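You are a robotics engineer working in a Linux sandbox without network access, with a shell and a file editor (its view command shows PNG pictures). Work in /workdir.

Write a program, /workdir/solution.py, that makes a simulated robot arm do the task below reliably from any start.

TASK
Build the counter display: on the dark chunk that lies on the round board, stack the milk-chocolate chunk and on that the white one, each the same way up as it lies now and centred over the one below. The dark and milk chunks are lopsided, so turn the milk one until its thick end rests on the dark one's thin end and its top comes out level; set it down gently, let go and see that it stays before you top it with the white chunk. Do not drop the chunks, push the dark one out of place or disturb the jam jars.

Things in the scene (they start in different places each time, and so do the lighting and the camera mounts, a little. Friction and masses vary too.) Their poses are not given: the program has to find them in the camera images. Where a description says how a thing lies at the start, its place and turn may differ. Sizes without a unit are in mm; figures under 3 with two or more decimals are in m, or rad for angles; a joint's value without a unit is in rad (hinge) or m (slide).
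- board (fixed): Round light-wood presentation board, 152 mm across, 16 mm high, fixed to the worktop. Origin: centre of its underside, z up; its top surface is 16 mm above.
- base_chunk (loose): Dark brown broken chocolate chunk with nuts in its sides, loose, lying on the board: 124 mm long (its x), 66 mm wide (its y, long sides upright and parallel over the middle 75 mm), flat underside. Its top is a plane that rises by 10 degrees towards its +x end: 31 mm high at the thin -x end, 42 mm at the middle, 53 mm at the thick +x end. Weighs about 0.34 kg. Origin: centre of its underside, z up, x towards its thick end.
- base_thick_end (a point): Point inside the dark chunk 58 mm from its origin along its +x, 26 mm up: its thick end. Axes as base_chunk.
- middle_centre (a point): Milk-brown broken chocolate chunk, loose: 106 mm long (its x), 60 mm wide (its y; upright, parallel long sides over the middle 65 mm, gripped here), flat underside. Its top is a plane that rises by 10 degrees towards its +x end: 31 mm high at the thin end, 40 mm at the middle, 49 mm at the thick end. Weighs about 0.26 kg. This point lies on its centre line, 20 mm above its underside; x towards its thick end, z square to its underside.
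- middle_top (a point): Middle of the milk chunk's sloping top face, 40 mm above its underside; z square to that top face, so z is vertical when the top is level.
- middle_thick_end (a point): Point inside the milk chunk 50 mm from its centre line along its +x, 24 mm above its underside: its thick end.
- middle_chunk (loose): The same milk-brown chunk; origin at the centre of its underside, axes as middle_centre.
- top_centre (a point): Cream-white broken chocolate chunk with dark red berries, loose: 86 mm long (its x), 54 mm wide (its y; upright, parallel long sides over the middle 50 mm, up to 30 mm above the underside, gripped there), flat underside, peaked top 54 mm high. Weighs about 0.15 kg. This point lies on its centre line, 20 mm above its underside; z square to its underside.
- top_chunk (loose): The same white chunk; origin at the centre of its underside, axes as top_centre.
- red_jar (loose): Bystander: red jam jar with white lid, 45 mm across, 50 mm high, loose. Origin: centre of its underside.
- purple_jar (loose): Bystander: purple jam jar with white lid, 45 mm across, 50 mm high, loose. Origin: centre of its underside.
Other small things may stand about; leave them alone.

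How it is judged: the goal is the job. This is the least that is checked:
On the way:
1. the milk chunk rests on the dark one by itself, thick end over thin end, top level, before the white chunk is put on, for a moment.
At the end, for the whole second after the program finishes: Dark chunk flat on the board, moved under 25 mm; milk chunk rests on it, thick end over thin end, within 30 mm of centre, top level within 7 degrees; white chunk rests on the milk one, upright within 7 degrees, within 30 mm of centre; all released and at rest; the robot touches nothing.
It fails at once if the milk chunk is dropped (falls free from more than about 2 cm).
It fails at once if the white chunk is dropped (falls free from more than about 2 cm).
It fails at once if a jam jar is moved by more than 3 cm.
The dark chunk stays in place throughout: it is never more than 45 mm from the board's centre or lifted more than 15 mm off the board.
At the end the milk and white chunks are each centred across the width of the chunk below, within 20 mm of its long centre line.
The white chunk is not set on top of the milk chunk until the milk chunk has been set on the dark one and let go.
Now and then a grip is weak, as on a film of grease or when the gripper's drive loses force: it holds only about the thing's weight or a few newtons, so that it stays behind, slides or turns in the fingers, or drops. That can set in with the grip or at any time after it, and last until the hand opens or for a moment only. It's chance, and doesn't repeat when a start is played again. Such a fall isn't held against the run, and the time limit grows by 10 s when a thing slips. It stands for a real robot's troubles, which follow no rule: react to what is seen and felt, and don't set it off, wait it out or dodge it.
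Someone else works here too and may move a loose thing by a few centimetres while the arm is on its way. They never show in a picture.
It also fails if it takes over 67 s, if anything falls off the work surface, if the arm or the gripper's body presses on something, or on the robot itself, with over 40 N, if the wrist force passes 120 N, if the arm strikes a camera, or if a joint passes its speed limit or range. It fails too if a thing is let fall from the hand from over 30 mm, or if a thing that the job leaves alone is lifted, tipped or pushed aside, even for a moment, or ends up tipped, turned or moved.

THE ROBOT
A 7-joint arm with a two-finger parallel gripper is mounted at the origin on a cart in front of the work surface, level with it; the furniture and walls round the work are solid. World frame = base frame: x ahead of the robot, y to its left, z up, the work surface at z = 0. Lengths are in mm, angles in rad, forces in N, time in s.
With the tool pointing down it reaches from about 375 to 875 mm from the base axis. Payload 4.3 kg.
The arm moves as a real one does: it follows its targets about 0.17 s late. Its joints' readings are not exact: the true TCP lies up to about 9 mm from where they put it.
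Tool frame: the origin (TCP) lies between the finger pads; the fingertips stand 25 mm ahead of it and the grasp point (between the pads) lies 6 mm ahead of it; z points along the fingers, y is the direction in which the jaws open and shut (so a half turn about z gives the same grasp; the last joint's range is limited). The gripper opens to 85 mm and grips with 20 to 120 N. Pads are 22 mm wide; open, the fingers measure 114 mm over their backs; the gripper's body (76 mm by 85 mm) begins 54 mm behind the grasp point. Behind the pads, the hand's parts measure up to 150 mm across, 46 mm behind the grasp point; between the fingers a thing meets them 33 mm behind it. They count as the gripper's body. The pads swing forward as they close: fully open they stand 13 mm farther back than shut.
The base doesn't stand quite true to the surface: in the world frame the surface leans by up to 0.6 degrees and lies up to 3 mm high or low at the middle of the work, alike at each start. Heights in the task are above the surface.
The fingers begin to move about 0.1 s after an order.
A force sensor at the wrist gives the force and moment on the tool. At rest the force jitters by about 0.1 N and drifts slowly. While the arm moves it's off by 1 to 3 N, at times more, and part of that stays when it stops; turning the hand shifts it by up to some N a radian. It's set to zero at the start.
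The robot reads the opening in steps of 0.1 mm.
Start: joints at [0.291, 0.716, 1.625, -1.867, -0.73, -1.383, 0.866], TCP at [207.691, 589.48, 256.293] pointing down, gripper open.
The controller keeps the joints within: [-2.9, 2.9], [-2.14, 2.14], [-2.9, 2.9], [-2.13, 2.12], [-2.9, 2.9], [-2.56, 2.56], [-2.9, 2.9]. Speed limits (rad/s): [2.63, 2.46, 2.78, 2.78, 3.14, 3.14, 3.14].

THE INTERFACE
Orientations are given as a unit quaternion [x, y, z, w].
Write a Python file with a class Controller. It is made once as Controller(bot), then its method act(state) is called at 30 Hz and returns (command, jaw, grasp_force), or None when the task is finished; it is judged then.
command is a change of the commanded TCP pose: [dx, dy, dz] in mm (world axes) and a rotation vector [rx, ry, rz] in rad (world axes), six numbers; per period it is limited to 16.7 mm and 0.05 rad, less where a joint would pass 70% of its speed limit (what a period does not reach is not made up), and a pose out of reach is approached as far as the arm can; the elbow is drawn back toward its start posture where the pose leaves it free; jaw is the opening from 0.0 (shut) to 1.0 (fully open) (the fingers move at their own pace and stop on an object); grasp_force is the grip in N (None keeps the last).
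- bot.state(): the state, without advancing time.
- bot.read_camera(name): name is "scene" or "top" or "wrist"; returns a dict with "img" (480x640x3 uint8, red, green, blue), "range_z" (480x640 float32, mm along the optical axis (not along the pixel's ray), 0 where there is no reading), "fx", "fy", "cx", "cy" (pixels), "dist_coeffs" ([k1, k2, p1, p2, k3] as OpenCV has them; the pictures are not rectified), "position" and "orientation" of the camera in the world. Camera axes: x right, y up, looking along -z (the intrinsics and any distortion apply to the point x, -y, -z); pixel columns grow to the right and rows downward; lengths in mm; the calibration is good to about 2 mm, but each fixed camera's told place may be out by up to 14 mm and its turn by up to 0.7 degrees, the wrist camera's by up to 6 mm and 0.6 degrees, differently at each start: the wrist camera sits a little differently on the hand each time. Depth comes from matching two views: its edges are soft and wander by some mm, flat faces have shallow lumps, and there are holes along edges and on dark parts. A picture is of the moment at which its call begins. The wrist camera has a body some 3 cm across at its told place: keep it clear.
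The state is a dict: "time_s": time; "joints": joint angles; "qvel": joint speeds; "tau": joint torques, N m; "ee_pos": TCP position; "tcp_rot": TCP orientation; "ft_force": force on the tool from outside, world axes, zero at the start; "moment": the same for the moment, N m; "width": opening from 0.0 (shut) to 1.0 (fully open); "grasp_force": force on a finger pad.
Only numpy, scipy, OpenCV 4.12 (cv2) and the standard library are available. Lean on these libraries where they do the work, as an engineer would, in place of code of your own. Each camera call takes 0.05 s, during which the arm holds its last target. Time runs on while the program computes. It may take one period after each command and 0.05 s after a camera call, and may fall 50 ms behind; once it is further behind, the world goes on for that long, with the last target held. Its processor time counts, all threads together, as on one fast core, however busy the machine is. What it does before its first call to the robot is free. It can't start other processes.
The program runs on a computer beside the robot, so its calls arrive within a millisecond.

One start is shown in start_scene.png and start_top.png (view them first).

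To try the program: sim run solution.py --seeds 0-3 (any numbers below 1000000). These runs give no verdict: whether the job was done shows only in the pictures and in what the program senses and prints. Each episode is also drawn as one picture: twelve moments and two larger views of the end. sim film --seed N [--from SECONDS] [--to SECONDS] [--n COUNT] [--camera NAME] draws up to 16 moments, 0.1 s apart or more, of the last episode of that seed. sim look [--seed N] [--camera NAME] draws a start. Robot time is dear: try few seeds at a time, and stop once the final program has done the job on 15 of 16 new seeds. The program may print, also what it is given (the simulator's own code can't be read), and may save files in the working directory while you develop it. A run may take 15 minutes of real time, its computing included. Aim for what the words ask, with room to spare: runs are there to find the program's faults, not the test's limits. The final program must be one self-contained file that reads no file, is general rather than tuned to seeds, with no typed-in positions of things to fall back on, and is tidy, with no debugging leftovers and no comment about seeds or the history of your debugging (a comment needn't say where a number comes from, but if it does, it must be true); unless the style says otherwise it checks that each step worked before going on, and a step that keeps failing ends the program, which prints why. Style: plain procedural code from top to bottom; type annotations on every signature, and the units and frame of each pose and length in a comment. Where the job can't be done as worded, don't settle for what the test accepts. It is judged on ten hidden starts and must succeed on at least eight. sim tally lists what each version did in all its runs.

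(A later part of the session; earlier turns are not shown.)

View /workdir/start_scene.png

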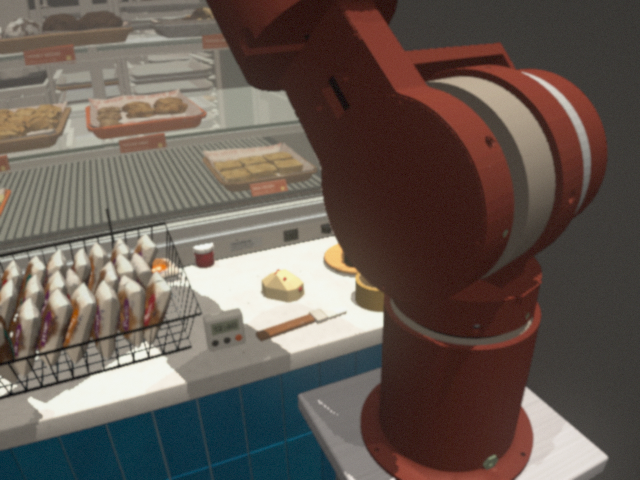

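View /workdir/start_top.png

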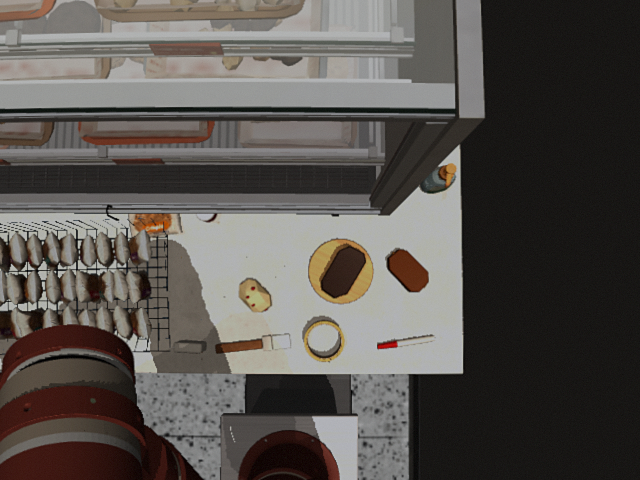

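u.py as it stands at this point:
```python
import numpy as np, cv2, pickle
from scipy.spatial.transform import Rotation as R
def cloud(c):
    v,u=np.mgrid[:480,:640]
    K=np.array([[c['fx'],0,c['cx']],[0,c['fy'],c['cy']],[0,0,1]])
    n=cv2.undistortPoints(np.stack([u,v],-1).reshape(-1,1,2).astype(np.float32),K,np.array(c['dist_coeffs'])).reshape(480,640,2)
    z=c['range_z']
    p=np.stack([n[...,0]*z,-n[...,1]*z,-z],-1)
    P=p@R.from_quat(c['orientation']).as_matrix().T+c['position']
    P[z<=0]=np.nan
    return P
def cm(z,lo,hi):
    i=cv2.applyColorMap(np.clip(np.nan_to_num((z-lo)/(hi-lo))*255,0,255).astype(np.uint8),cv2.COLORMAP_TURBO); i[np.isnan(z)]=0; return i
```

```bash
cd /workdir; cat > solution.py <<'E'
"""Stack the milk chunk on the dark one and the white chunk on the milk one.

The top camera gives a first map of the counter. Each chunk is then measured with the wrist
camera by fitting its shape to the depth picture. Grasps and routes are chosen for clearance and
joint range, a chunk is lowered until it is felt to touch, and the result is checked by sight.

Conventions: lengths in mm, angles in rad, forces in N, times in s; world frame unless said.
  pose  4x4 matrix; a_in_b takes points from frame a to frame b, a bare name is in the world.
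  hand  [x, y, z, yaw, lean_x, lean_y]: the TCP's world position, its turn about the vertical
        (not wrapped, so that it tells which way the wrist is wound), and the world rotation
        vector by which the tool leans away from straight down.
A chunk's frame has its origin in the middle of its underside, z up, x towards its thick end.
Functions that return Steps are generators that yield one command per control period.
"""
from collections.abc import Generator
from dataclasses import dataclass, field
from itertools import product
from typing import Any

import cv2
import numpy as np
from scipy import ndimage
from scipy.optimize import least_squares
from scipy.spatial import ConvexHull
from scipy.spatial.transform import Rotation

Array = np.ndarray
Steps = Generator[Array, None, None]

PERIOD = 1 / 30          # s
ATTEMPTS = 4             # per chunk
BELOW = {"milk": "dark", "white": "milk"}

# Arm: each joint's axis and origin (mm) in the frame of the link before it.
JOINT_AXES = np.array([[0, 0, 1], [0, 1, 0], [0, 0, 1], [0, -1, 0], [0, 0, 1], [0, -1, 0],
                       [0, 0, 1]], float)
JOINT_ORIGINS = np.array([[0, 0, 0], [0, 0, 364.65], [0, 110.5, 0], [0, 0, 492.11], [0, -90, 0],
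                          [0, 0, 391.26], [0, -69.2, 0]])
TOOL_LENGTH = 347.86     # mm from the last joint's origin to the TCP
ELBOW_LIMIT = -2.12      # rad, joint 4 fully bent
WRIST_RANGE = 2.75       # rad, the part of joint 7's range that plans may use

# Hand.
FULL_OPENING = 85.0      # mm
GRIP_FORCE = 60.0        # N
PINCH_AHEAD = 10.0       # mm from the TCP along the tool's z to the middle of the gripped patch
PINCH_HEIGHT = 22.0      # mm from a chunk's underside to the middle of the gripped patch
BACK_OFF = 62.0          # mm along the tool's z from a grasp to where the fingers clear the chunk
HOVER = 22.0             # mm between a carried chunk and its seat for the last look
TOUCH_FORCE = 3.5        # N, a chunk has been set down
BUMP_FORCE = 12.0        # N, the hand has met something

# Obstacle map: a grid of heights above the worktop.
CELL = 4.0                                   # mm, also the spacing of the clearance levels
MAP_ORIGIN = np.array([120.0, -520.0])       # mm, world x and y of the first cell
MAP_SHAPE = (160, 310)
TALL = 160.0                                 # mm; anything higher counts as a wall
LOW = 8.0                                    # mm; anything lower counts as worktop
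FAR = 32.0                                   # mm; clearances are not told apart beyond this


class Failure(Exception):
    """A step did not work; the message says why."""


@dataclass
class Shape:
    """A chunk as a convex solid; lengths in mm, in the chunk's frame."""
    width: float
    height: float
    corners: Array       # (n, 3)
    planes: Array        # (n, 4), outward normal and offset
    top: Array           # (n, 3), points spread over the upper surface
    spheres: Array       # (n, 4), centres and radii along the outline, for clearance


@dataclass
class Shot:
    """One picture with depth, as images of equal size."""
    points: Array        # mm, world frame
    depth: Array         # mm along the optical axis, 0 without a reading
    hsv: Array           # hue in degrees about red; saturation and value relative to the worktop
    valid: Array         # has depth and is not the robot
    solid: Array         # valid, and not on the ramp that the camera draws across a depth edge
    camera: Array        # pose, looking along +z with y down
    matrix: Array        # intrinsics, px
    distortion: Array


@dataclass
class Plan:
    """How to move one chunk."""
    grasp_in_chunk: Array    # pose of the TCP in the chunk's frame
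    opening: float           # mm
    pick: Array              # hand
    place: Array             # hand
    turn: float              # rad, of the chunk about the vertical, relative to the one below
    clearance: float         # mm, the least at the pick and at the place


@dataclass
class World:
    """What the program knows and what it has ordered."""
    bot: Any
    state: dict[str, Any]
    rest_joints: Array                                       # rad, the start posture
    opening: float = FULL_OPENING                            # mm, as ordered
    held: str | None = None                                  # the chunk in the fingers
    held_in_tool: Array = field(default_factory=lambda: np.eye(4))
    chunks: dict[str, Array] = field(default_factory=dict)   # poses
    floor: float = 0.0                                       # mm, world z of the worktop nearby
    walls: Array = field(default_factory=lambda: np.zeros(MAP_SHAPE, bool))
    heights: Array = field(default_factory=lambda: np.zeros(MAP_SHAPE))    # mm, without chunks
    wrist_shot: Shot | None = None                           # the latest
    camera_in_tool: Array = field(default_factory=lambda: np.eye(4))
    camera_shift: float = 0.0                                # mm along the tool's y, its correction
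    rays: dict[str, Array] = field(default_factory=dict)     # per camera and pixel, at unit depth
    worktop_colour: dict[str, Array] = field(default_factory=dict)         # per camera, RGB


# ---------------------------------------------------------------- poses

def make_pose(position: Any = (0, 0, 0), rotvec: Any = (0, 0, 0)) -> Array:
    """Pose(s) from position (mm) and rotation vector (rad), both in the parent frame."""
    position, rotvec = np.broadcast_arrays(np.asarray(position, float), np.asarray(rotvec, float))
    pose = np.zeros(position.shape[:-1] + (4, 4))
    turn = Rotation.from_rotvec(rotvec.reshape(-1, 3).copy())
    pose[..., :3, :3] = turn.as_matrix().reshape(position.shape[:-1] + (3, 3))
    pose[..., :3, 3] = position
    pose[..., 3, 3] = 1
    return pose


def transform(pose: Array, points: Array) -> Array:
    """Points (n, 3), mm, from the frame of the pose(s) into the parent frame."""
    return points @ pose[..., :3, :3].swapaxes(-1, -2) + pose[..., None, :3, 3]


def difference(a: Array, b: Array) -> tuple[float, float]:
    """Distance (mm) and angle (rad) between two poses given in the same frame."""
    angle = Rotation.from_matrix(a[:3, :3].T @ b[:3, :3]).magnitude()
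    return float(np.linalg.norm(a[:3, 3] - b[:3, 3])), float(angle)


def wrap(angle: Any) -> Any:
    return (angle + np.pi) % (2 * np.pi) - np.pi


def hand_to_pose(hand: Array) -> Array:
    """TCP pose(s) of hand(s)."""
    lean = hand[..., [4, 5, 5]] * [1, 1, 0]
    yaw = hand[..., 3:4] * [0, 0, 1]
    return make_pose(hand[..., :3], lean) @ make_pose(rotvec=yaw) @ np.diag([1, -1, -1, 1])


def pose_to_hand(tcp: Array, near_yaw: Any = None) -> Array:
    """Hand(s) of TCP pose(s), wound as near_yaw (rad) or else within the last joint's range."""
    if near_yaw is None:
        near_yaw = np.arctan2(tcp[..., 1, 3], tcp[..., 0, 3]) + 0.2
    along = tcp[..., :3, 2]
    angle = np.arccos(np.clip(-along[..., 2], -1, 1))
    lean = np.cross([0, 0, -1], along) / np.sinc(angle / np.pi)[..., None]
    upright = make_pose(rotvec=-lean) @ tcp
    yaw = near_yaw + wrap(np.arctan2(upright[..., 1, 0], upright[..., 0, 0]) - near_yaw)
    return np.concatenate([tcp[..., :3, 3], yaw[..., None], lean[..., :2]], axis=-1)


def tcp_pose(state: dict[str, Any]) -> Array:
    return make_pose(state["ee_pos"], Rotation.from_quat(state["tcp_rot"]).as_rotvec())


def current_hand(w: World) -> Array:
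    x, y, _ = w.state["ee_pos"]
    return pose_to_hand(tcp_pose(w.state), np.arctan2(y, x) - w.state["joints"][6] + 0.3)


def shifted(hand: Array, offset: Any) -> Array:
    """Hand(s) moved by an offset (mm, world axes)."""
    moved = hand.copy()
    moved[..., :3] += offset
    return moved


def backed_off(hand: Array) -> Array:
    """Hand(s) drawn back along the fingers, clear of the chunk between them."""
    return shifted(hand, -BACK_OFF * hand_to_pose(hand)[..., :3, 2])


# ---------------------------------------------------------------- the chunks

def octagon(half_side: float, half_width: float, half_length: float, half_end: float) -> Array:
    """Outline (8, 2) of a chunk, mm, in its frame."""
    return np.array([(sx * x, sy * y) for sx in (-1, 1) for sy in (-1, 1)
                     for x, y in ((half_side, half_width), (half_length, half_end))])


def make_shape(underside: Array, upper_corners: Array) -> Shape:
    """Shape from the underside's outline (n, 2) and the other corners (n, 3); mm, chunk frame."""
    corners = np.vstack([np.c_[underside, np.zeros(len(underside))], upper_corners])
    planes = np.unique(ConvexHull(corners).equations.round(4), axis=0)
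    roof = planes[planes[:, 2] > 0.4]
    sides = planes[abs(planes[:, 2]) <= 0.4]
    grid = np.array(list(product(np.arange(-60, 61, 5.0), np.arange(-30, 31, 5.0))))
    top = np.c_[grid, (-(grid @ roof[:, :2].T + roof[:, 3]) / roof[:, 2]).min(axis=1)]
    top = top[(top @ sides[:, :3].T + sides[:, 3]).max(axis=1) < -4]
    rim = np.vstack([underside, underside * [0, 1], [[0, 0]]])
    spheres = np.c_[np.unique(rim, axis=0) * 0.8, np.full((len(np.unique(rim, axis=0)), 2), 8.0)]
    return Shape(np.ptp(corners[:, 1]), corners[:, 2].max(), corners, planes, top, spheres)


SLOPE = np.radians(10)   # of the dark and milk chunks' tops


def wedge_top(outline: Array, middle_height: float) -> Array:
    """Corners (n, 3) of a sloping top; mm, chunk frame."""
    return np.c_[outline, middle_height + outline[:, 0] * np.tan(SLOPE)]


SHAPES = {
    "dark": make_shape(octagon(37.5, 33, 62, 17), wedge_top(octagon(36, 32, 58.5, 16), 42)),
    "milk": make_shape(octagon(32.5, 30, 53, 15), wedge_top(octagon(31, 29, 50, 14), 40)),
    "white": make_shape(octagon(25, 27, 43, 11), np.vstack([
        np.c_[octagon(25, 27, 43, 11), np.full(8, 30)], [[0, -16, 53], [0, 16, 53]]])),
}
# Middle of the top face in the chunk's frame (mm), z square to the face.
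TOP_IN_CHUNK = {"dark": make_pose((0, 0, 42), (0, -SLOPE, 0)),
                "milk": make_pose((0, 0, 40), (0, -SLOPE, 0))}
BOARD_HEIGHT = 16.0      # mm


def surface_distance(name: str, pose: Array, points: Array) -> Array:
    """Distance (mm, negative inside) of points (n, 3) from a chunk posed in the same frame."""
    planes = SHAPES[name].planes @ np.linalg.inv(pose)
    return (planes[:, :3] @ points.T + planes[:, 3:]).max(axis=0)


def seat(w: World, name: str, turn: Any) -> Array:
    """Pose(s) of a chunk centred on the one below and turned (rad) relative to it."""
    below = BELOW[name]
    turned = make_pose(rotvec=np.multiply.outer(turn, [0, 0, 1]))
    return w.chunks[below] @ TOP_IN_CHUNK[below] @ turned


def seat_fault(w: World, name: str) -> str | None:
    """What is wrong with how a chunk, as last seen, lies on the one below; None if nothing."""
    chunk = w.chunks[name]
    in_seat = np.linalg.inv(seat(w, name, 0.0)) @ chunk
    along, across, above = in_seat[:3, 3]        # mm, in the frame of the top face below
    up = (chunk @ TOP_IN_CHUNK.get(name, np.eye(4)))[2, 2]
    if abs(along) > 16 or abs(across) > 11 or abs(above) > 10:
        return f"it is off its seat by ({along:.0f}, {across:.0f}, {above:.0f}) mm"
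    if name == "milk" and in_seat[0, 0] > -np.cos(0.35):
        return "its thick end is not over the thin end"
    if up < np.cos(np.radians(5.5)):
        return f"it leans by {np.degrees(np.arccos(up)):.0f} degrees"
    return None


# ---------------------------------------------------------------- the arm

def link_poses(joints: Array) -> Array:
    """World poses (..., 8, 4, 4) of the seven links and the TCP for joint angles (..., 7)."""
    local = make_pose(JOINT_ORIGINS, joints[..., None] * JOINT_AXES)
    links = [local[..., 0, :, :]]
    for i in range(1, 7):
        links.append(links[-1] @ local[..., i, :, :])
    links.append(links[-1] @ make_pose((0, 0, TOOL_LENGTH), (0, 0, np.pi)))
    return np.stack(links, axis=-3)


def predict_joints(w: World, start: Array, paths: Array) -> Array:
    """Joint angles (n, k, 7) that the arm will take, roughly, along paths of hands (n, k, 6)."""
    joints = np.broadcast_to(start, (len(paths), 7))
    targets = hand_to_pose(paths)
    result = []
    for target in targets.swapaxes(0, 1):
        links = link_poses(joints)
        tcp = links[:, 7]
        axes = np.einsum("nlij,lj->nli", links[:, :7, :3, :3], JOINT_AXES)
        levers = (tcp[:, None, :3, 3] - links[:, :7, :3, 3]) / 1000      # m
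        jacobian = np.concatenate([np.cross(axes, levers), axes], axis=2).swapaxes(1, 2)
        turn = Rotation.from_matrix(target[:, :3, :3] @ tcp[:, :3, :3].swapaxes(1, 2))
        error = np.c_[(target[:, :3, 3] - tcp[:, :3, 3]) / 1000, turn.as_rotvec()]
        gram = jacobian @ jacobian.swapaxes(1, 2) + 1e-5 * np.eye(6)
        inverse = np.linalg.solve(gram, jacobian).swapaxes(1, 2)
        joints = joints + np.einsum("nij,nj->ni", inverse, error)
        # The elbow drifts to its start posture while it has room, and swings aside at its limit.
        free = np.eye(7) - inverse @ jacobian
        room = joints[:, 3:4] - ELBOW_LIMIT
        joints = joints + 0.1 * (room > 0.16) * np.einsum("nij,nj->ni", free, w.rest_joints - joints)
        swing = np.maximum(-room, 0) / (free[:, 3, 3:4] + 1e-3)
        joints = joints + free[:, 3] * np.minimum(swing, 1.5)
        result.append(joints)
    return np.stack(result, axis=1)


def joints_at(w: World, start_joints: Array, start: Array, goals: Array) -> Array:
    """Joint angles (n, 7) after going straight from the start hand(s) to goal hands (n, 6)."""
    share = np.r_[np.linspace(0, 1, 7)[1:], 1][:, None]
    paths = start[..., None, :] + share * (goals - start)[:, None]
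    return predict_joints(w, start_joints, paths)[:, -1]


def posture_cost(joints: Array) -> Array:
    """Cost of joint angles (..., 7) near the end of the wrist's or the elbow's travel."""
    return (400 * np.maximum(abs(joints[..., 6]) - WRIST_RANGE, 0)
            + 1500 * np.maximum(ELBOW_LIMIT - joints[..., 3], 0)
            + 40 * np.maximum(-joints[..., 2], 0))


def travel_time(a: Array, b: Array, speed: float) -> Array:
    """Seconds from hand(s) a to hand(s) b at a speed (mm/s) and the matching rate of turn."""
    step = b - a
    return np.maximum(np.linalg.norm(step[..., :3], axis=-1) / speed,
                      np.linalg.norm(step[..., 3:], axis=-1) / min(1.35, speed / 100))


# ---------------------------------------------------------------- seeing

def is_robot(w: World, name: str, points: Array, hsv: Array) -> Array:
    """Mask of the pixels that show the robot, given their world points (mm) and colours."""
    flat = points.reshape(-1, 3)
    if name == "wrist":
        x, y, z = transform(np.linalg.inv(tcp_pose(w.state)), flat).T.reshape(3, *hsv.shape[:2])
        coloured = (hsv[..., 1] > 0.25) & (hsv[..., 2] > 0.12) & (abs(y) < 45)
        return (z < 32) & (abs(x) < 60) & (abs(y) < 90) & ~coloured
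    near = np.zeros(len(flat), bool)
    links = link_poses(w.state["joints"])[:, :3, 3]
    high = flat[:, 2] > TALL
    for a, b in zip(links[1:-1], links[2:]):
        share = np.clip((flat[high] - a) @ (b - a) / ((b - a) @ (b - a)), 0, 1)
        near[high] |= np.linalg.norm(flat[high] - a - share[:, None] * (b - a), axis=1) < 150
    return cv2.dilate(near.reshape(hsv.shape[:2]).astype(np.uint8), np.ones((21, 21))) > 0


def take_shot(w: World, name: str) -> Shot:
    """Read a camera; the arm should be at rest."""
    raw = w.bot.read_camera(name)
    step = 2 if name == "wrist" else 1
    matrix = np.array([[raw["fx"], 0, raw["cx"]], [0, raw["fy"], raw["cy"]], [0, 0, step]]) / step
    distortion = np.array(raw["dist_coeffs"], float)
    depth = cv2.medianBlur(raw["range_z"], 5)[::step, ::step].copy()
    rgb = cv2.blur(raw["img"], (3, 3))[::step, ::step].astype(np.float32)
    if name not in w.rays:
        pixels = np.indices(depth.shape, np.float32)[::-1].reshape(2, -1).T
        plane = cv2.undistortPoints(pixels[:, None].copy(), matrix, distortion)[:, 0]
        w.rays[name] = np.c_[plane, np.ones(len(plane))]
    camera = make_pose(raw["position"], Rotation.from_quat(raw["orientation"]).as_rotvec())
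    camera = camera @ np.diag([1, -1, -1, 1])
    if name == "wrist":
        tcp = tcp_pose(w.state)
        camera[:3, 3] += w.camera_shift * tcp[:3, 1]
        w.camera_in_tool = np.linalg.inv(tcp) @ camera
    points = transform(camera, w.rays[name] * depth.reshape(-1, 1)).reshape(*depth.shape, 3)

    on_worktop = (depth > 0) & (abs(points[..., 2] - w.floor) < 14)
    if name not in w.worktop_colour or on_worktop.mean() > 0.3:
        samples = rgb[on_worktop][::7]
        greyish = np.ptp(samples, axis=1) < 0.3 * samples.max(axis=1)
        if greyish.any():
            w.worktop_colour[name] = np.median(samples[greyish], axis=0)
    hsv = cv2.cvtColor(rgb / w.worktop_colour.get(name, 200.0), cv2.COLOR_RGB2HSV)
    hsv[..., 0] = (hsv[..., 0] + 180) % 360 - 180

    valid = (depth > 0) & ~is_robot(w, name, points, hsv)
    gradient = np.hypot(*cv2.spatialGradient(np.zeros((3, 3), np.uint8))) if False else np.hypot(
        cv2.Sobel(depth, cv2.CV_32F, 1, 0), cv2.Sobel(depth, cv2.CV_32F, 0, 1)) / 8
    solid = valid & (gradient * matrix[0, 0] < 2.6 * depth)
    shot = Shot(points, depth, hsv, valid, solid, camera, matrix, distortion)
    if name == "wrist":
        w.wrist_shot = shot
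    return shot


def project(shot: Shot, points: Array) -> Array:
    """Pixels (n, 2), column and row, of points (n, 3) given in mm in the camera's frame."""
    return cv2.projectPoints(points, np.zeros(3), np.zeros(3), shot.matrix, shot.distortion)[0][:, 0]


def worktop_plane(shot: Shot) -> Array | None:
    """[a, b, c] with z = a x + b y + c (mm, world) for the worktop; None if little of it shows."""
    points = shot.points[shot.solid & (abs(shot.points[..., 2]) < 40) & (shot.hsv[..., 1] < 0.25)]
    if len(points) < 4000:
        return None
    points = points[::len(points) // 1500]
    design = np.c_[points[:, :2], np.ones(len(points))]
    start = np.array([0, 0, np.median(points[:, 2])])
    return least_squares(lambda plane: design @ plane - points[:, 2], start, lambda _: design,
                         loss="cauchy", f_scale=2, x_scale="jac").x


def chunk_pixels(w: World, shot: Shot, name: str) -> Array:
    """Mask of the pixels whose colour and place allow them to show the chunk."""
    hue, saturation, value = np.moveaxis(shot.hsv, -1, 0)
    if name == "white":
        mask = (hue > 30) & (hue < 75) & (saturation > 0.13) & (saturation < 0.6)
    else:
        mask = (hue > -25) & (hue < 28) & (saturation > 0.13)
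        if name == "dark":
            mask |= value < 0.25
    height = shot.points[..., 2] - w.floor
    lowest = 14 + BOARD_HEIGHT if name == "dark" else 6 + BOARD_HEIGHT
    mask &= shot.solid & (height > lowest) & (height < (400 if name == w.held else 170))
    for other, pose in w.chunks.items():
        if other != name and (other == w.held or other in ("dark", BELOW.get(name))):
            mask[mask] = surface_distance(other, pose, shot.points[mask]) > 6
    return mask


def fit_shape(name: str, points: Array, start: Array, stiffness: Array) -> Array:
    """Pose of the chunk that fits world points (n, 3); stiffness (6,) ties it to the start."""
    points = points[np.linspace(0, len(points) - 1, min(len(points), 500)).astype(int)]

    def moved(change: Array) -> Array:
        """Change: mm, and rad / 50, along and about the world axes at the chunk's origin."""
        pose = start.copy()
        pose[:3, :3] = cv2.Rodrigues(change[3:] / 50)[0] @ start[:3, :3]
        pose[:3, 3] += change[:3]
        return pose

    def residuals(change: Array) -> Array:
        misfit = np.arcsinh(surface_distance(name, moved(change), points) / 1.5)
        return np.r_[misfit / np.sqrt(len(points)), stiffness * change]

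    return moved(least_squares(residuals, np.zeros(6), ftol=1e-3, xtol=1e-3, x_scale=10.0,
                               max_nfev=25).x)


# Stiffness of a fit: tilt as before; height and tilt as before; anything may have changed.
KEEP_TILT = np.array([0.01, 0.01, 0.01, 0.3, 0.3, 0.01])
KEEP_FLAT = np.array([0.002, 0.002, 0.1, 1.0, 1.0, 0.002])
FREE = np.full(6, 0.004)


def agreement(shot: Shot, mask: Array, name: str, pose: Array) -> float:
    """Share of the posed chunk's top that the picture confirms, less what it refutes."""
    top = transform(np.linalg.inv(shot.camera) @ pose, SHAPES[name].top)     # mm, camera frame
    column, row = project(shot, top).round().astype(int).T
    inside = (row >= 0) & (row < mask.shape[0]) & (column >= 0) & (column < mask.shape[1])
    pixel = row[inside], column[inside]
    beyond = shot.depth[pixel] - top[inside, 2]
    tolerance = 3 + 0.004 * top[inside, 2]
    confirmed = mask[pixel] & (abs(beyond) < tolerance)
    refuted = (shot.solid[pixel] & (beyond > 2 * tolerance)) | (
        mask[pixel] & (beyond < -tolerance) & (beyond > -25))
    return float(confirmed.sum() - 4 * refuted.sum()) / len(top)


def refine(w: World, shot: Shot, name: str, guess: Array, stiffness: Array) -> tuple[Array, float]:
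    """Pose and agreement of a chunk that lies within about a centimetre of the guessed pose."""
    mask = chunk_pixels(w, shot, name)
    points = shot.points[mask]
    pose = guess
    for reach in (16, 7):    # mm
        near = points[abs(surface_distance(name, pose, points)) < reach]
        if len(near) < 30:
            return guess, 0.0
        pose = fit_shape(name, near, pose, stiffness)
    return pose, agreement(shot, mask, name, pose)


def search(w: World, shot: Shot, name: str, tilted: bool = False) -> tuple[Array, float]:
    """Best pose and agreement of a chunk anywhere in the picture, lying flat unless tilted."""
    mask = chunk_pixels(w, shot, name)
    closed = cv2.morphologyEx(mask.astype(np.uint8), cv2.MORPH_CLOSE, np.ones((3, 3)))
    _, labels, stats, _ = cv2.connectedComponentsWithStats(closed)
    shape = SHAPES[name]
    best = np.eye(4), 0.0
    for label in np.argsort(-stats[1:, cv2.CC_STAT_AREA])[:6] + 1:
        blob = mask & (labels == label)
        area = ((shot.depth[blob] / shot.matrix[0, 0]) ** 2).sum()       # mm^2
        if not 120 < area < 13000:
            continue
        points = shot.points[blob]
        origin = np.median(points, axis=0) - [0, 0, np.median(shape.top[:, 2])]
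        if not tilted:
            origin[2] = w.floor + (BOARD_HEIGHT if name == "dark" else 0)
        axis = np.linalg.eigh(np.cov(points[:, :2].T))[1][:, 1]
        turns = np.arange(4) * np.pi / (4 if name == "white" else 2)
        for yaw in np.arctan2(axis[1], axis[0]) + turns:
            pose = fit_shape(name, points, make_pose(origin, (0, 0, yaw)),
                             FREE if tilted else KEEP_FLAT)
            explained = np.mean(abs(surface_distance(name, pose, points)) < 6)
            score = agreement(shot, mask, name, pose) - max(0.9 - explained, 0)
            if score > best[1]:
                best = pose, score
            if best[1] > 0.7:
                return best
    return best


def measure(w: World, shot: Shot, name: str) -> bool:
    """Update the pose of a chunk that is not in the hand; False if it is not seen upright."""
    best = (np.eye(4), 0.0)
    if name in w.chunks:
        guess = w.chunks[name]
        on_worktop = name == "dark" or (guess[2, 3] - w.floor < 10 and guess[2, 2] > 0.998)
        best = refine(w, shot, name, guess, KEEP_TILT if on_worktop else FREE)
    for tilted in (False, True):
        if best[1] < 0.55:
            other = search(w, shot, name, tilted)
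            if other[1] > best[1] + 0.1 or best[1] <= 0:
                best = other
    if best[1] < 0.15 or best[0][2, 2] < 0.85:
        return False
    w.chunks[name] = best[0]
    return True


# ---------------------------------------------------------------- the obstacle map

def highest_per_cell(points: Array) -> Array:
    """Map of the greatest z of points (n, 3), mm, world x and y; -inf where there is none."""
    cells = ((points[:, :2] - MAP_ORIGIN) / CELL).round().astype(int)
    inside = ((cells >= 0) & (cells < MAP_SHAPE)).all(axis=1)
    heights = np.full(MAP_SHAPE, -np.inf)
    np.maximum.at(heights, tuple(cells[inside].T), points[inside, 2])
    return heights


def footprint(name: str, pose: Array, margin: float) -> Array:
    """Map of the cells under a posed chunk or within a margin (mm) of it."""
    cells = (transform(pose, SHAPES[name].corners)[:, :2] - MAP_ORIGIN) / CELL
    outside = np.ones(MAP_SHAPE, np.uint8)
    cv2.fillConvexPoly(outside, cv2.convexHull(cells[:, ::-1].round().astype(np.int32)), 0)
    return cv2.distanceTransform(outside, cv2.DIST_L2, 5) * CELL <= margin


def update_map(w: World, points: Array, margin: float) -> None:
    """Enter points (n, 3), mm, z above the worktop, but none within a margin of a chunk."""
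    raised = points[:, 2] > LOW
    for name, pose in w.chunks.items():
        lowered = make_pose((0, 0, -w.floor)) @ pose
        own = surface_distance(name, lowered, points[raised]) < margin
        points[np.flatnonzero(raised)[own], 2] = 0
    seen = highest_per_cell(points)
    w.heights = np.where(np.isfinite(seen), seen, w.heights)


def map_from_above(w: World, shot: Shot, shift: Array) -> None:
    """Start the map afresh from the levelled top camera, moved by shift (mm, world axes)."""
    points = shot.points[shot.valid] + shift - [0, 0, w.floor]
    upright = highest_per_cell(points[points[:, 2] < 550]) > TALL + 40
    faces = cv2.morphologyEx(upright.astype(np.uint8), cv2.MORPH_CLOSE, np.ones((5, 5))) > 0
    w.walls = faces
    w.heights = np.zeros(MAP_SHAPE)
    update_map(w, shot.points[shot.solid & (shot.points[..., 2] < TALL + w.floor)] + shift
               - [0, 0, w.floor], 12)


def clearance_field(w: World, ignore: tuple[str | None, ...]) -> Array:
    """Distance (mm, negative inside) to the obstacles, by level above the worktop and cell."""
    heights = np.where(w.walls, np.inf, w.heights)
    heights = ndimage.grey_closing(np.minimum(heights, 2 * TALL), size=3)
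    # What lies beyond a wall, seen from the robot, is taken to be solid too.
    heights = np.where(np.logical_or.accumulate(heights > TALL, axis=0) & beyond_hand(w), 2 * TALL, heights)
    for name, pose in w.chunks.items():
        if name not in ignore:
            top = transform(pose, SHAPES[name].corners)[:, 2].max() - w.floor
            heights = np.where(footprint(name, pose, 0), np.maximum(heights, top), heights)
    levels = []
    for level in np.arange(0, TALL + FAR + CELL, CELL):
        free = (heights <= np.clip(level, LOW, TALL + FAR)).astype(np.uint8)
        levels.append(CELL * (cv2.distanceTransform(free, cv2.DIST_L2, 5)
                              - cv2.distanceTransform(1 - free, cv2.DIST_L2, 5)))
    sideways = np.minimum(levels, 200)
    distance = sideways.copy()
    for drop in range(1, int(FAR / CELL) + 4):
        slant = np.sqrt(np.maximum(sideways[:-drop], 0) ** 2 + np.float32((drop - 0.5) * CELL) ** 2)
        np.minimum(distance[drop:], slant, out=distance[drop:])
    return distance


def beyond_hand(w: World) -> bool:
    return True


def hand_spheres(opening: float) -> Array:
    """Spheres (n, 4) that cover the fingers, gripper, camera and flange; mm, tool frame."""
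    jaw = opening / 2
    paired = [(5, jaw + 7, 10, 8), (5, jaw + 7, -4, 8), (6, jaw + 15, -20, 12),
              (6, 48 + jaw / 3, -40, 13), (6, 35 + jaw / 3, -62, 13), (20, 24, -66, 18)]
    spheres = [(sx * x, sy * y, z, r) for x, y, z, r in paired for sx in (-1, 1) for sy in (-1, 1)]
    spheres += [(0, 0, -95, 42), (0, 0, -135, 42), (67, 25, -117, 22)]
    return np.array(spheres + [(0, 0, z, 36) for z in (-180, -230, -280)], float)


# Spheres over the drum of the arm's sixth joint; mm, in the sixth link's frame.
DRUM_SPHERES = np.array([(0, y, 0, 58) for y in (-50, -15, 20, 60)], float)


def clearance(w: World, distance: Array, poses: Array, spheres: Array) -> Array:
    """Least gap (mm) between the obstacles and spheres (n, 4) carried by each of the poses."""
    centres = transform(poses, spheres[:, :3])
    index = (centres - [*MAP_ORIGIN, w.floor])[..., [2, 0, 1]] / CELL
    gaps = ndimage.map_coordinates(distance, np.moveaxis(index, -1, 0), order=1, mode="nearest")
    return np.minimum((gaps - spheres[:, 3]).min(axis=-1), FAR)


def arm_clearance(w: World, distance: Array, joints: Array) -> Array:
    """Gap (mm) between the obstacles and the wrist's drum at joint angles (..., 7)."""
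    return clearance(w, distance, link_poses(joints)[..., 5, :, :], DRUM_SPHERES)


def clearance_cost(gap: Array, wanted: float = 16.0) -> Array:
    """Cost of a gap (mm) narrower than wanted (mm), growing fast as it closes."""
    return np.maximum(wanted - gap, 0) + 5 * np.maximum(5 - gap, 0)


# ---------------------------------------------------------------- planning

def plan_view(w: World, name: str, near_yaw: float | None) -> Array:
    """Hand from which the wrist camera sees the chunk past the fingers, wound near a yaw."""
    chunk = w.chunks[name]
    here = current_hand(w)
    views = np.array([(*(chunk[:3, 3] + (dx, dy, dz)), yaw, 0, 0) for dx, dy, dz, yaw in product(
        (-160, -110, -60, -20, 30), (-90, -45, 0, 45, 90), (170, 220),
        np.arange(-3.0, 3.1, 0.4))])
    cameras = hand_to_pose(views) @ w.camera_in_tool
    corners = transform(np.linalg.inv(cameras) @ chunk, SHAPES[name].corners)    # mm, camera frame
    right, down = np.moveaxis(corners[..., :2] / corners[..., 2:], -1, 0)        # tangents
    hidden = np.maximum.reduce([abs(right) - 0.7, -down - 0.55, down - 0.12]).max(axis=1)
    sight = cameras[:, :3, 3] - chunk[:3, 3]
    slant = np.linalg.norm(sight[:, :2], axis=1) / sight[:, 2]
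    distance = clearance_field(w, ())
    gap = clearance(w, distance, hand_to_pose(views), hand_spheres(FULL_OPENING))
    cost = (200 * np.maximum(hidden, 0) + 25 * slant + 0.03 * sight[:, 2]
            + clearance_cost(gap, 25) + 6 * travel_time(here, views, 300))
    if near_yaw is not None:
        cost += 4.5 * abs(views[:, 3] - near_yaw)
    best = np.argsort(cost)[:150]
    joints = joints_at(w, w.state["joints"], here, views[best])
    cost = cost[best] + posture_cost(joints) + clearance_cost(arm_clearance(w, distance, joints), 25)
    return views[best[np.argmin(cost)]]


def grasp_options(name: str) -> tuple[Array, Array, Array]:
    """TCP poses in the chunk's frame (mm), the openings (mm) to come in with, and their costs."""
    shape = SHAPES[name]
    if name == "white":
        slides, leans = (-24, -16, -8, 0, 8, 16, 24), (-0.5, -0.35, -0.18, 0, 0.18, 0.35, 0.5)
        skews = (-0.5, -0.25, 0, 0.25, 0.5)
    else:
        slides, leans, skews = (-10, 3, 16), (-0.45, -0.3, -0.17, -0.08, 0, 0.08, 0.17, 0.3, 0.45), (0,)
    slide, lean, skew, side, spare = np.array(list(product(
        slides, leans, skews, (0, np.pi), (16, 30)))).T
    span = np.ptp(np.c_[-np.sin(skew), np.cos(skew)] @ shape.corners[:, :2].T, axis=1)
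    opening = np.minimum(span + spare, FULL_OPENING)
    grasps = (make_pose(np.outer(slide, [1, 0, 0]) + [0, 0, PINCH_HEIGHT], np.outer(skew + side, [0, 0, 1]))
              @ make_pose(rotvec=np.outer(lean, [0, 1, 0]))
              @ make_pose((0, 0, PINCH_AHEAD), (np.pi, 0, 0)))
    knuckles = transform(grasps, np.array([(x, 0, -27.0) for x in (-19, 0, 19)]))
    headroom = surface_distance(name, np.eye(4), knuckles.reshape(-1, 3)).reshape(-1, 3).min(axis=1)
    cost = (0.03 * (slide - np.median(slides)) ** 2 + 12 * abs(lean) + 50 * abs(skew)
            + 0.6 * np.maximum(24 - (opening - span), 0) + 4 * np.maximum(3 - headroom, 0))
    return grasps, opening, cost


def plan_transfer(w: World, name: str) -> Plan:
    """Choose the grasp that suits both where the chunk lies and where it is to go."""
    distance = clearance_field(w, (name, BELOW[name]))
    with_below = clearance_field(w, (name,)) if seat_fault(w, name) else distance
    grasps, openings, cost = grasp_options(name)
    picks = pose_to_hand(w.chunks[name] @ grasps)
    pick_gap = np.zeros(len(picks))
    for opening in np.unique(openings):
        same = openings == opening
        ends = hand_to_pose(np.stack([picks[same], backed_off(picks[same])]))
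        pick_gap[same] = clearance(w, with_below, ends, hand_spheres(opening)).min(axis=0)
    keep = np.argsort(cost + clearance_cost(pick_gap))[:200]
    here = current_hand(w)
    pick_joints = joints_at(w, w.state["joints"], here, picks[keep])
    pick_gap = np.minimum(pick_gap[keep], arm_clearance(w, distance, pick_joints))
    cost = (cost[keep] + clearance_cost(pick_gap) + posture_cost(pick_joints)
            + 1.5 * travel_time(here, picks[keep], 300))

    # The milk chunk has one way to lie; the white one may be turned, though in line looks best.
    turns = np.array([np.pi]) if name == "milk" else np.arange(12) * np.pi / 6
    i, j = np.array(list(product(np.argsort(cost)[:240 // len(turns)], range(len(turns))))).T
    places = pose_to_hand(seat(w, name, turns[j]) @ grasps[keep[i]])
    place_joints = joints_at(w, pick_joints[i], picks[keep[i]], places)
    ends = hand_to_pose(np.stack([places, backed_off(places)]))
    place_gap = np.minimum(
        clearance(w, distance, ends, hand_spheres(SHAPES[name].width + 16)).min(axis=0),
        arm_clearance(w, distance, place_joints))
    cost = (cost[i] + clearance_cost(place_gap) + posture_cost(place_joints)
            + 8 * np.linalg.norm(places[:, 4:], axis=1) + 14 * abs(np.sin(turns[j]))
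            + 1.5 * travel_time(picks[keep[i]], places, 300))
    best = np.argmin(cost)
    option = keep[i[best]]
    return Plan(grasps[option], openings[option], picks[option], places[best], turns[j[best]],
                min(pick_gap[i[best]], place_gap[best]))


def plan_route(w: World, goal: Array, speed: float) -> tuple[Array, Array]:
    """Hands (k, 6) along a clear, low arc to the goal, and the seconds (k - 1,) between them."""
    start = current_hand(w)
    u = np.linspace(0, 1, 21)[:, None]
    bulges = np.array([(-back, 0, up, 0, 0, 0) for back, up in product(
        (-90, -40, 0, 40, 90, 140), (0, 25, 55, 90, 140))])
    eased = u * u * (3 - 2 * u)
    paths = start + eased * (goal - start) + (1 - abs(2 * u - 1) ** 3) * bulges[:, None]
    joints = predict_joints(w, w.state["joints"], paths)
    spheres = hand_spheres(w.opening if w.held is None else SHAPES[w.held].width)
    if w.held:
        load = SHAPES[w.held].spheres
        spheres = np.vstack([spheres, np.c_[transform(w.held_in_tool, load[:, :3]), load[:, 3]]])
    distance = clearance_field(w, (w.held,))
    gap = np.minimum(clearance(w, distance, hand_to_pose(paths), spheres),
                     arm_clearance(w, distance, joints))
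    times = np.maximum(travel_time(paths[:, :-1], paths[:, 1:], speed),
                       abs(np.diff(joints, axis=1)).max(axis=2) / 1.5)
    crowding = clearance_cost(gap, 20)[:, 1:-1] + posture_cost(joints)[:, 1:-1]
    best = np.argmin(crowding.sum(axis=1) / 2 + 10 * times.sum(axis=1) + 0.03 * bulges[:, 2])
    return paths[best], times[best]


# ---------------------------------------------------------------- moving

def wait(seconds: float) -> Steps:
    for _ in range(round(seconds / PERIOD)):
        yield np.zeros(6)


def settle(w: World) -> Steps:
    """Hold until the arm has caught up with its target."""
    yield from wait(0.13)
    for _ in range(20):
        if abs(w.state["qvel"]).max() < 0.015:
            return
        yield np.zeros(6)


def command_between(a: Array, b: Array) -> Array:
    """Command (mm and rad, world axes) that takes the TCP's target from pose a to pose b."""
    return np.r_[b[:3, 3] - a[:3, 3], Rotation.from_matrix(b[:3, :3] @ a[:3, :3].T).as_rotvec()]


def has_grip(w: World, name: str) -> bool:
    """Whether the fingers stand about as far apart as the chunk is wide."""
    return -6 < w.state["width"] * FULL_OPENING - SHAPES[name].width < 16


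def follow(w: World, path: Array, times: Array, force_limit: float,
           ramp: float) -> Generator[Array, None, bool]:
    """Move through hands (k, 6), easing in and out over ramp (s); True if stopped by a force."""
    knots = np.r_[0, np.cumsum(times)]
    pace = np.convolve(np.ones(int(knots[-1] / PERIOD) + 1), np.ones(round(ramp / PERIOD)))
    clock = np.r_[0, np.cumsum(pace)] / pace.sum() * knots[-1]
    poses = hand_to_pose(np.stack([np.interp(clock, knots, part) for part in path.T], axis=1))
    force_at_rest = w.state["ft_force"]
    for last, target in zip(poses, poses[1:]):
        yield command_between(last, target)
        touched = np.linalg.norm(w.state["ft_force"] - force_at_rest) > force_limit
        if touched:
            # The target runs ahead of the arm: bring it back so that the arm does not press on.
            back = command_between(target, tcp_pose(w.state))
            periods = int(max(np.linalg.norm(back[:3]) / 15, np.linalg.norm(back[3:]) / 0.045)) + 1
            for _ in range(periods):
                yield back / periods
            yield from settle(w)
            return True
        if w.held and not has_grip(w, w.held):
            yield from settle(w)
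            raise Failure(f"the {w.held} chunk slipped out of the fingers")
    yield from settle(w)
    return False


def slide_to(w: World, goal: Array, speed: float,
             force_limit: float) -> Generator[Array, None, bool]:
    """Move straight to a hand at a speed (mm/s); True if stopped by a force (N)."""
    path = np.stack([current_hand(w), goal])
    times = np.array([travel_time(*path, speed) + 1e-3])
    return (yield from follow(w, path, times, force_limit, 0.1 + speed / 700))


def move_to(w: World, goal: Array, speed: float = 120) -> Steps:
    """Move straight to a hand at a speed (mm/s), and check the arrival."""
    for _ in range(3):
        if (yield from slide_to(w, goal, speed, BUMP_FORCE)):
            raise Failure("the hand met something on its way")
        miss, twist = difference(tcp_pose(w.state), hand_to_pose(goal))
        if miss < 2 and twist < 0.02:
            return
    raise Failure(f"the arm stays {miss:.0f} mm and {twist:.2f} rad short of its goal")


def travel_to(w: World, goal: Array) -> Steps:
    """Go round the obstacles to about the goal hand."""
    path, times = plan_route(w, goal, 240 if w.held else 330)
    if (yield from follow(w, path, times, BUMP_FORCE, 0.37)):
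        raise Failure("the hand met something on its way")
    miss, twist = difference(tcp_pose(w.state), hand_to_pose(goal))
    if miss > 12 or twist > 0.1:
        yield from move_to(w, goal)


def set_jaw(w: World, opening: float) -> Steps:
    """Order an opening (mm) and wait for the fingers to stop."""
    w.opening = opening
    yield from wait(0.2)
    for _ in range(30):
        before = w.state["width"]
        yield from wait(2 * PERIOD)
        if abs(w.state["width"] - before) * FULL_OPENING < 0.25:
            return


# ---------------------------------------------------------------- the steps of the job

def levelled_top_shot(w: World) -> Shot:
    """The top camera's picture, with its tilt and height corrected by the worktop in it."""
    shot = take_shot(w, "top")
    plane = worktop_plane(shot)
    if plane is None:
        raise Failure("the top camera does not see the worktop")
    x, y = shot.camera[:2, 3]
    correction = (make_pose((x, y, w.floor), (-plane[1], plane[0], 0))
                  @ make_pose((-x, -y, -plane @ (x, y, 1))))
    shot.points = transform(correction, shot.points)
    shot.camera = correction @ shot.camera
    return shot


def look_around(w: World) -> Shot:
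    """A wrist picture from well above the counter, which also tells the worktop's height."""
    shot = take_shot(w, "wrist")
    plane = worktop_plane(shot)
    if plane is not None:
        w.floor = float(plane @ (*shot.camera[:2, 3], 1))
    return shot


def map_from_wrist(w: World, shot: Shot) -> None:
    """Enter what the wrist camera sees into the map."""
    tcp_height = w.state["ee_pos"][2] - w.floor
    points = shot.points[shot.solid] - [0, 0, w.floor]
    update_map(w, points[points[:, 2] < tcp_height - 50], 7)


def inspect(w: World, name: str, near_yaw: float | None = None) -> Steps:
    """Go and measure a chunk; if it is no longer there, ask the top camera where it is."""
    for _ in range(2):
        w.opening = FULL_OPENING
        yield from travel_to(w, plan_view(w, name, near_yaw))
        shot = look_around(w)
        if measure(w, shot, name):
            map_from_wrist(w, shot)
            return
        pose, score = search(w, levelled_top_shot(w), name)
        if score > 0:
            w.chunks[name] = pose
    raise Failure(f"the {name} chunk is not to be seen lying the right way up")


def survey(w: World) -> Steps:
    """Find the chunks and obstacles from above, and align that view with the wrist camera's."""
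    take_shot(w, "wrist")
    above = levelled_top_shot(w)
    for name in SHAPES:
        pose, score = search(w, above, name)
        if score > 0:
            w.chunks[name] = pose
        elif name != "white":
            raise Failure(f"the top camera does not show the {name} chunk")
    map_from_above(w, above, np.zeros(3))
    rough = w.chunks["dark"]
    yield from inspect(w, "dark")
    shift = np.r_[np.clip(w.chunks["dark"][:2, 3] - rough[:2, 3], -25, 25), w.floor]    # mm, world
    for name in w.chunks.keys() - {"dark"}:
        w.chunks[name] = make_pose(shift) @ w.chunks[name]
    map_from_above(w, above, shift)
    map_from_wrist(w, w.wrist_shot)


def measure_held(w: World, shot: Shot) -> tuple[float, float]:
    """Update the held chunk's pose; returns how far it has slid (mm) and turned (rad)."""
    tcp = tcp_pose(w.state)
    expected = tcp @ w.held_in_tool
    pose, score = refine(w, shot, w.held, expected, FREE)
    if score < 0.15:
        pose, score = search(w, shot, w.held, tilted=True)
    if score < 0.1:
        raise Failure(f"the {w.held} chunk does not sit in the fingers as it should")
    w.chunks[w.held] = pose
    w.held_in_tool = np.linalg.inv(tcp) @ pose
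    middle = make_pose((0, 0, PINCH_HEIGHT))
    return difference(expected @ middle, pose @ middle)


def reach_for(w: World, name: str) -> Generator[Array, None, Plan]:
    """Bring the open fingers round the chunk, following it if it has been moved."""
    for _ in range(3):
        plan = plan_transfer(w, name)
        planned_for = w.chunks[name]
        w.opening = plan.opening
        yield from travel_to(w, backed_off(plan.pick))
        shot = take_shot(w, "wrist")
        if not measure(w, shot, name):
            raise Failure(f"the {name} chunk is no longer under the hand")
        moved, turned = difference(planned_for, w.chunks[name])
        if moved < 10 and turned < 0.15:
            break
        print(f"the {name} chunk has moved by {moved:.0f} mm")
        map_from_wrist(w, shot)
    else:
        raise Failure(f"the {name} chunk keeps moving")
    plan.pick = pose_to_hand(w.chunks[name] @ plan.grasp_in_chunk, plan.pick[3])
    if difference(tcp_pose(w.state), hand_to_pose(backed_off(plan.pick)))[0] > 4:
        yield from move_to(w, backed_off(plan.pick))
    yield from slide_to(w, plan.pick, 70, 7.0)
    if difference(tcp_pose(w.state), hand_to_pose(plan.pick))[0] > 8:
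        raise Failure(f"the fingers do not get down round the {name} chunk")
    return plan


def pick_up(w: World, name: str, plan: Plan) -> Steps:
    """Grip the chunk, lift it a little, and see that it has come along."""
    yield from set_jaw(w, 0)
    if not has_grip(w, name):
        raise Failure(f"the fingers missed the {name} chunk")
    w.held = name
    w.held_in_tool = np.linalg.inv(tcp_pose(w.state)) @ w.chunks[name]
    w.held_in_tool[1, 3] *= abs(w.held_in_tool[1, 0]) > 0.15
    # A chunk that lies under an overhang is first drawn out towards the robot.
    distance = clearance_field(w, (name, BELOW[name]))
    pulls = np.outer(np.arange(0, 81, 10), [-1, 0, 0])       # mm, world axes
    raised = make_pose(pulls + [0, 0, 45]) @ w.chunks[name]
    gap = clearance(w, distance, raised, SHAPES[name].spheres)
    pull = pulls[np.argmax(np.minimum(gap, 5))]
    if pull.any():
        yield from move_to(w, shifted(current_hand(w), pull + [0, 0, 5]), 80)
    yield from move_to(w, shifted(current_hand(w), (0, 0, 18)), 90)
    slid, turned = measure_held(w, take_shot(w, "wrist"))
    if slid > 11 or (turned > 0.2 and abs(plan.grasp_in_chunk[1, 0]) < 0.1):
        raise Failure(f"the {name} chunk slid {slid:.0f} mm and turned {turned:.2f} rad when lifted")
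    # The fingers centre the chunk, so any offset seen across them is the camera's own.
    if abs(w.held_in_tool[1, 0]) < 0.06:
        offset = transform(w.held_in_tool, np.array([[20.0, 0, PINCH_HEIGHT], [-20, 0, PINCH_HEIGHT]]))[:, 1].mean()
        w.camera_shift -= offset
        w.held_in_tool[1, 3] -= offset


def lower_and_release(w: World, goal: Array) -> Steps:
    """Lower the held chunk until it is felt to touch, at about the goal hand, and let go."""
    name = w.held
    touched = yield from slide_to(w, shifted(goal, (0, 0, 6)), 50, 2 * TOUCH_FORCE)
    if not touched:
        touched = yield from slide_to(w, shifted(goal, (0, 0, -9)), 14, TOUCH_FORCE)
    if not touched:
        print(f"no touch felt under the {name} chunk")
    w.chunks[name] = tcp_pose(w.state) @ w.held_in_tool
    w.held = None
    yield from withdraw(w, min(w.state["width"] * FULL_OPENING + 16, FULL_OPENING))


def withdraw(w: World, opening: float) -> Steps:
    """Open the fingers (mm) and draw them back along their length."""
    yield from set_jaw(w, opening)
    yield from move_to(w, backed_off(current_hand(w)), 140)


def put_on_stack(w: World, name: str, plan: Plan) -> Steps:
    """Carry the held chunk over its seat, correct by sight, and set it down."""
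    below = BELOW[name]

    def goal() -> Array:
        """The hand that puts the chunk on its seat, as both were last seen."""
        return pose_to_hand(seat(w, name, plan.turn) @ np.linalg.inv(w.held_in_tool), plan.place[3])

    yield from travel_to(w, shifted(goal(), (0, 0, HOVER)))
    shot = take_shot(w, "wrist")
    slid, turned = measure_held(w, shot)
    if slid > 15 or turned > 0.3:
        raise Failure(f"the {name} chunk slid {slid:.0f} mm and turned {turned:.2f} rad on the way")
    pose, score = refine(w, shot, below, w.chunks[below], KEEP_TILT * 3)
    if score < 0:
        raise Failure(f"the {below} chunk is no longer where it was")
    w.chunks[below] = pose
    if abs(goal() - current_hand(w))[:2].max() > 4 or abs(goal() - current_hand(w))[3:].max() > 0.06:
        yield from move_to(w, shifted(goal(), (0, 0, HOVER - 6)))
    yield from lower_and_release(w, goal())


def recover(w: World, name: str, origin: Array) -> Steps:
    """Free the hand after a failed step; a chunk still held goes back to the hand at origin."""
    if w.held and has_grip(w, name):
        try:
            if np.linalg.norm((origin - current_hand(w))[:2]) > 15:
                yield from travel_to(w, shifted(origin, (0, 0, HOVER)))
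            yield from lower_and_release(w, origin)
            return
        except Failure as why:
            print(why)
            if w.held and has_grip(w, name):
                raise
    if w.held:
        w.chunks[name] = make_pose((*w.state["ee_pos"][:2], w.floor), (0, 0, current_hand(w)[3]))
        w.held = None
    yield from withdraw(w, min(SHAPES[name].width + 24, FULL_OPENING))


def stays_put(w: World, name: str) -> Generator[Array, None, str | None]:
    """Watch a chunk that has just been measured; what is wrong with it, or None."""
    before = w.chunks[name]
    if seat_fault(w, name) is None:
        yield from wait(0.5)
        if not measure(w, take_shot(w, "wrist"), name) or difference(before, w.chunks[name])[0] > 3:
            return "it is still moving"
    return seat_fault(w, name)


def stack(w: World, name: str) -> Steps:
    """Put a chunk on the one below and see that it stays, trying again if it does not."""
    if name not in w.chunks:
        raise Failure(f"the {name} chunk is nowhere to be seen")
    yield from inspect(w, name, plan_transfer(w, name).pick[3])
    for _ in range(ATTEMPTS):
        origin = current_hand(w)
        try:
            plan = yield from reach_for(w, name)
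            origin = current_hand(w)
            yield from pick_up(w, name, plan)
            yield from put_on_stack(w, name, plan)
        except Failure as why:
            print(why)
            yield from recover(w, name, origin)
        yield from inspect(w, name)
        fault = yield from stays_put(w, name)
        if fault is None:
            print(f"the {name} chunk rests on the {BELOW[name]} one")
            return
        print(f"the {name} chunk is not in place: {fault}")
    raise Failure(f"the {name} chunk is not in place after {ATTEMPTS} attempts")


def build_display(w: World) -> Steps:
    try:
        yield from survey(w)
        yield from stack(w, "milk")
        yield from stack(w, "white")
    except Failure as why:
        print(f"stopped: {why}")


class Controller:
    def __init__(self, bot: Any) -> None:
        state = bot.state()
        self.world = World(bot, state, state["joints"])
        self.steps = build_display(self.world)

    def act(self, state: dict[str, Any]) -> tuple[Array, float, float] | None:
        self.world.state = state
        command = next(self.steps, None)
        if command is None:
            return None
        return command, self.world.opening / FULL_OPENING, GRIP_FORCE
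E
python - <<'E'
s=open('/workdir/solution.py').read()
s=s.replace("""np.hypot(*cv2.spatialGradient(np.zeros((3, 3), np.uint8))) if False else np.hypot(
        cv2.Sobel""","np.hypot(cv2.Sobel")
s=s.replace(" & beyond_hand(w)","").replace('''def beyond_hand(w: World) -> bool:
    return True


''','')
open('/workdir/solution.py','w').write(s)
E
cat > off.py <<'E'
import pickle,time,numpy as np,cv2
import solution as S
from u import cm
np.set_printoptions(precision=2,suppress=True,linewidth=170)
class Bot:
    def read_camera(s,n): return s.d[n]
def desc(p): return f"{p[:3,3].round(1)} yaw {np.degrees(np.arctan2(p[1,0],p[0,0])):.1f} tilt {np.degrees(np.arccos(min(1,p[2,2]))):.1f}"
def T(f,*a):
    t=time.process_time();r=f(*a);print(f'   [{f.__name__} {time.process_time()-t:.3f}]');return r
if __name__=='__main__':
  import glob
  for f,first in(('p1',pickle.load(open(glob.glob('d/p0*')[0],'rb'))),('p2',None)):
    log,sh=pickle.load(open(f'd/{f}.pkl','rb'));first=first or sh[0]
    b=Bot();b.d=first;w=S.World(b,first['st'],first['st']['joints'])
    T(S.take_shot,w,'wrist');a=T(S.levelled_top_shot,w)
    for n in S.SHAPES:
        p,sc=T(S.search,w,a,n);w.chunks[n]=p;print(n,desc(p),sc)
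    T(S.map_from_above,w,a,np.zeros(3))
    D=T(S.clearance_field,w,())
    ims=[cm(np.where(w.walls,200,w.heights),0,200),cm(D[3],-20,60),cm(D[-1],-20,100)]
    print(T(S.plan_view,w,'dark',None))
    for n in('milk','white'): p=T(S.plan_transfer,w,n);print(p.pick,p.place,p.opening,p.clearance,p.grasp_in_chunk[:3,3])
    print(T(S.plan_route,w,S.plan_view(w,'dark',None),330)[1].sum())
    for i,s in enumerate(sh[:8] if f=='p1' else sh[1:4]):
        b.d=s;w.state=s['st'];shot=S.look_around(w)
        for n in S.SHAPES:
            p,sc=S.refine(w,shot,n,w.chunks[n],S.KEEP_TILT);q,s2=S.search(w,shot,n);r,s3=S.refine(w,shot,n,p,S.FREE)
            if sc or s2: print(i,n,desc(p),round(sc,2),'|',desc(q),round(s2,2),'|',desc(r),round(s3,2))
            if sc>.5:w.chunks[n]=p
        S.map_from_wrist(w,shot)
    ims.append(cm(np.where(w.walls,200,w.heights),0,200))
    ims=[cv2.resize(i[::-1,::-1],None,fx=3,fy=3,interpolation=0) for i in ims]
    cv2.imwrite(f+'.png',np.vstack([np.hstack(ims[:2]),np.hstack(ims[2:])]))
E
OMP_NUM_THREADS=1 OPENBLAS_NUM_THREADS=1 python off.py
```

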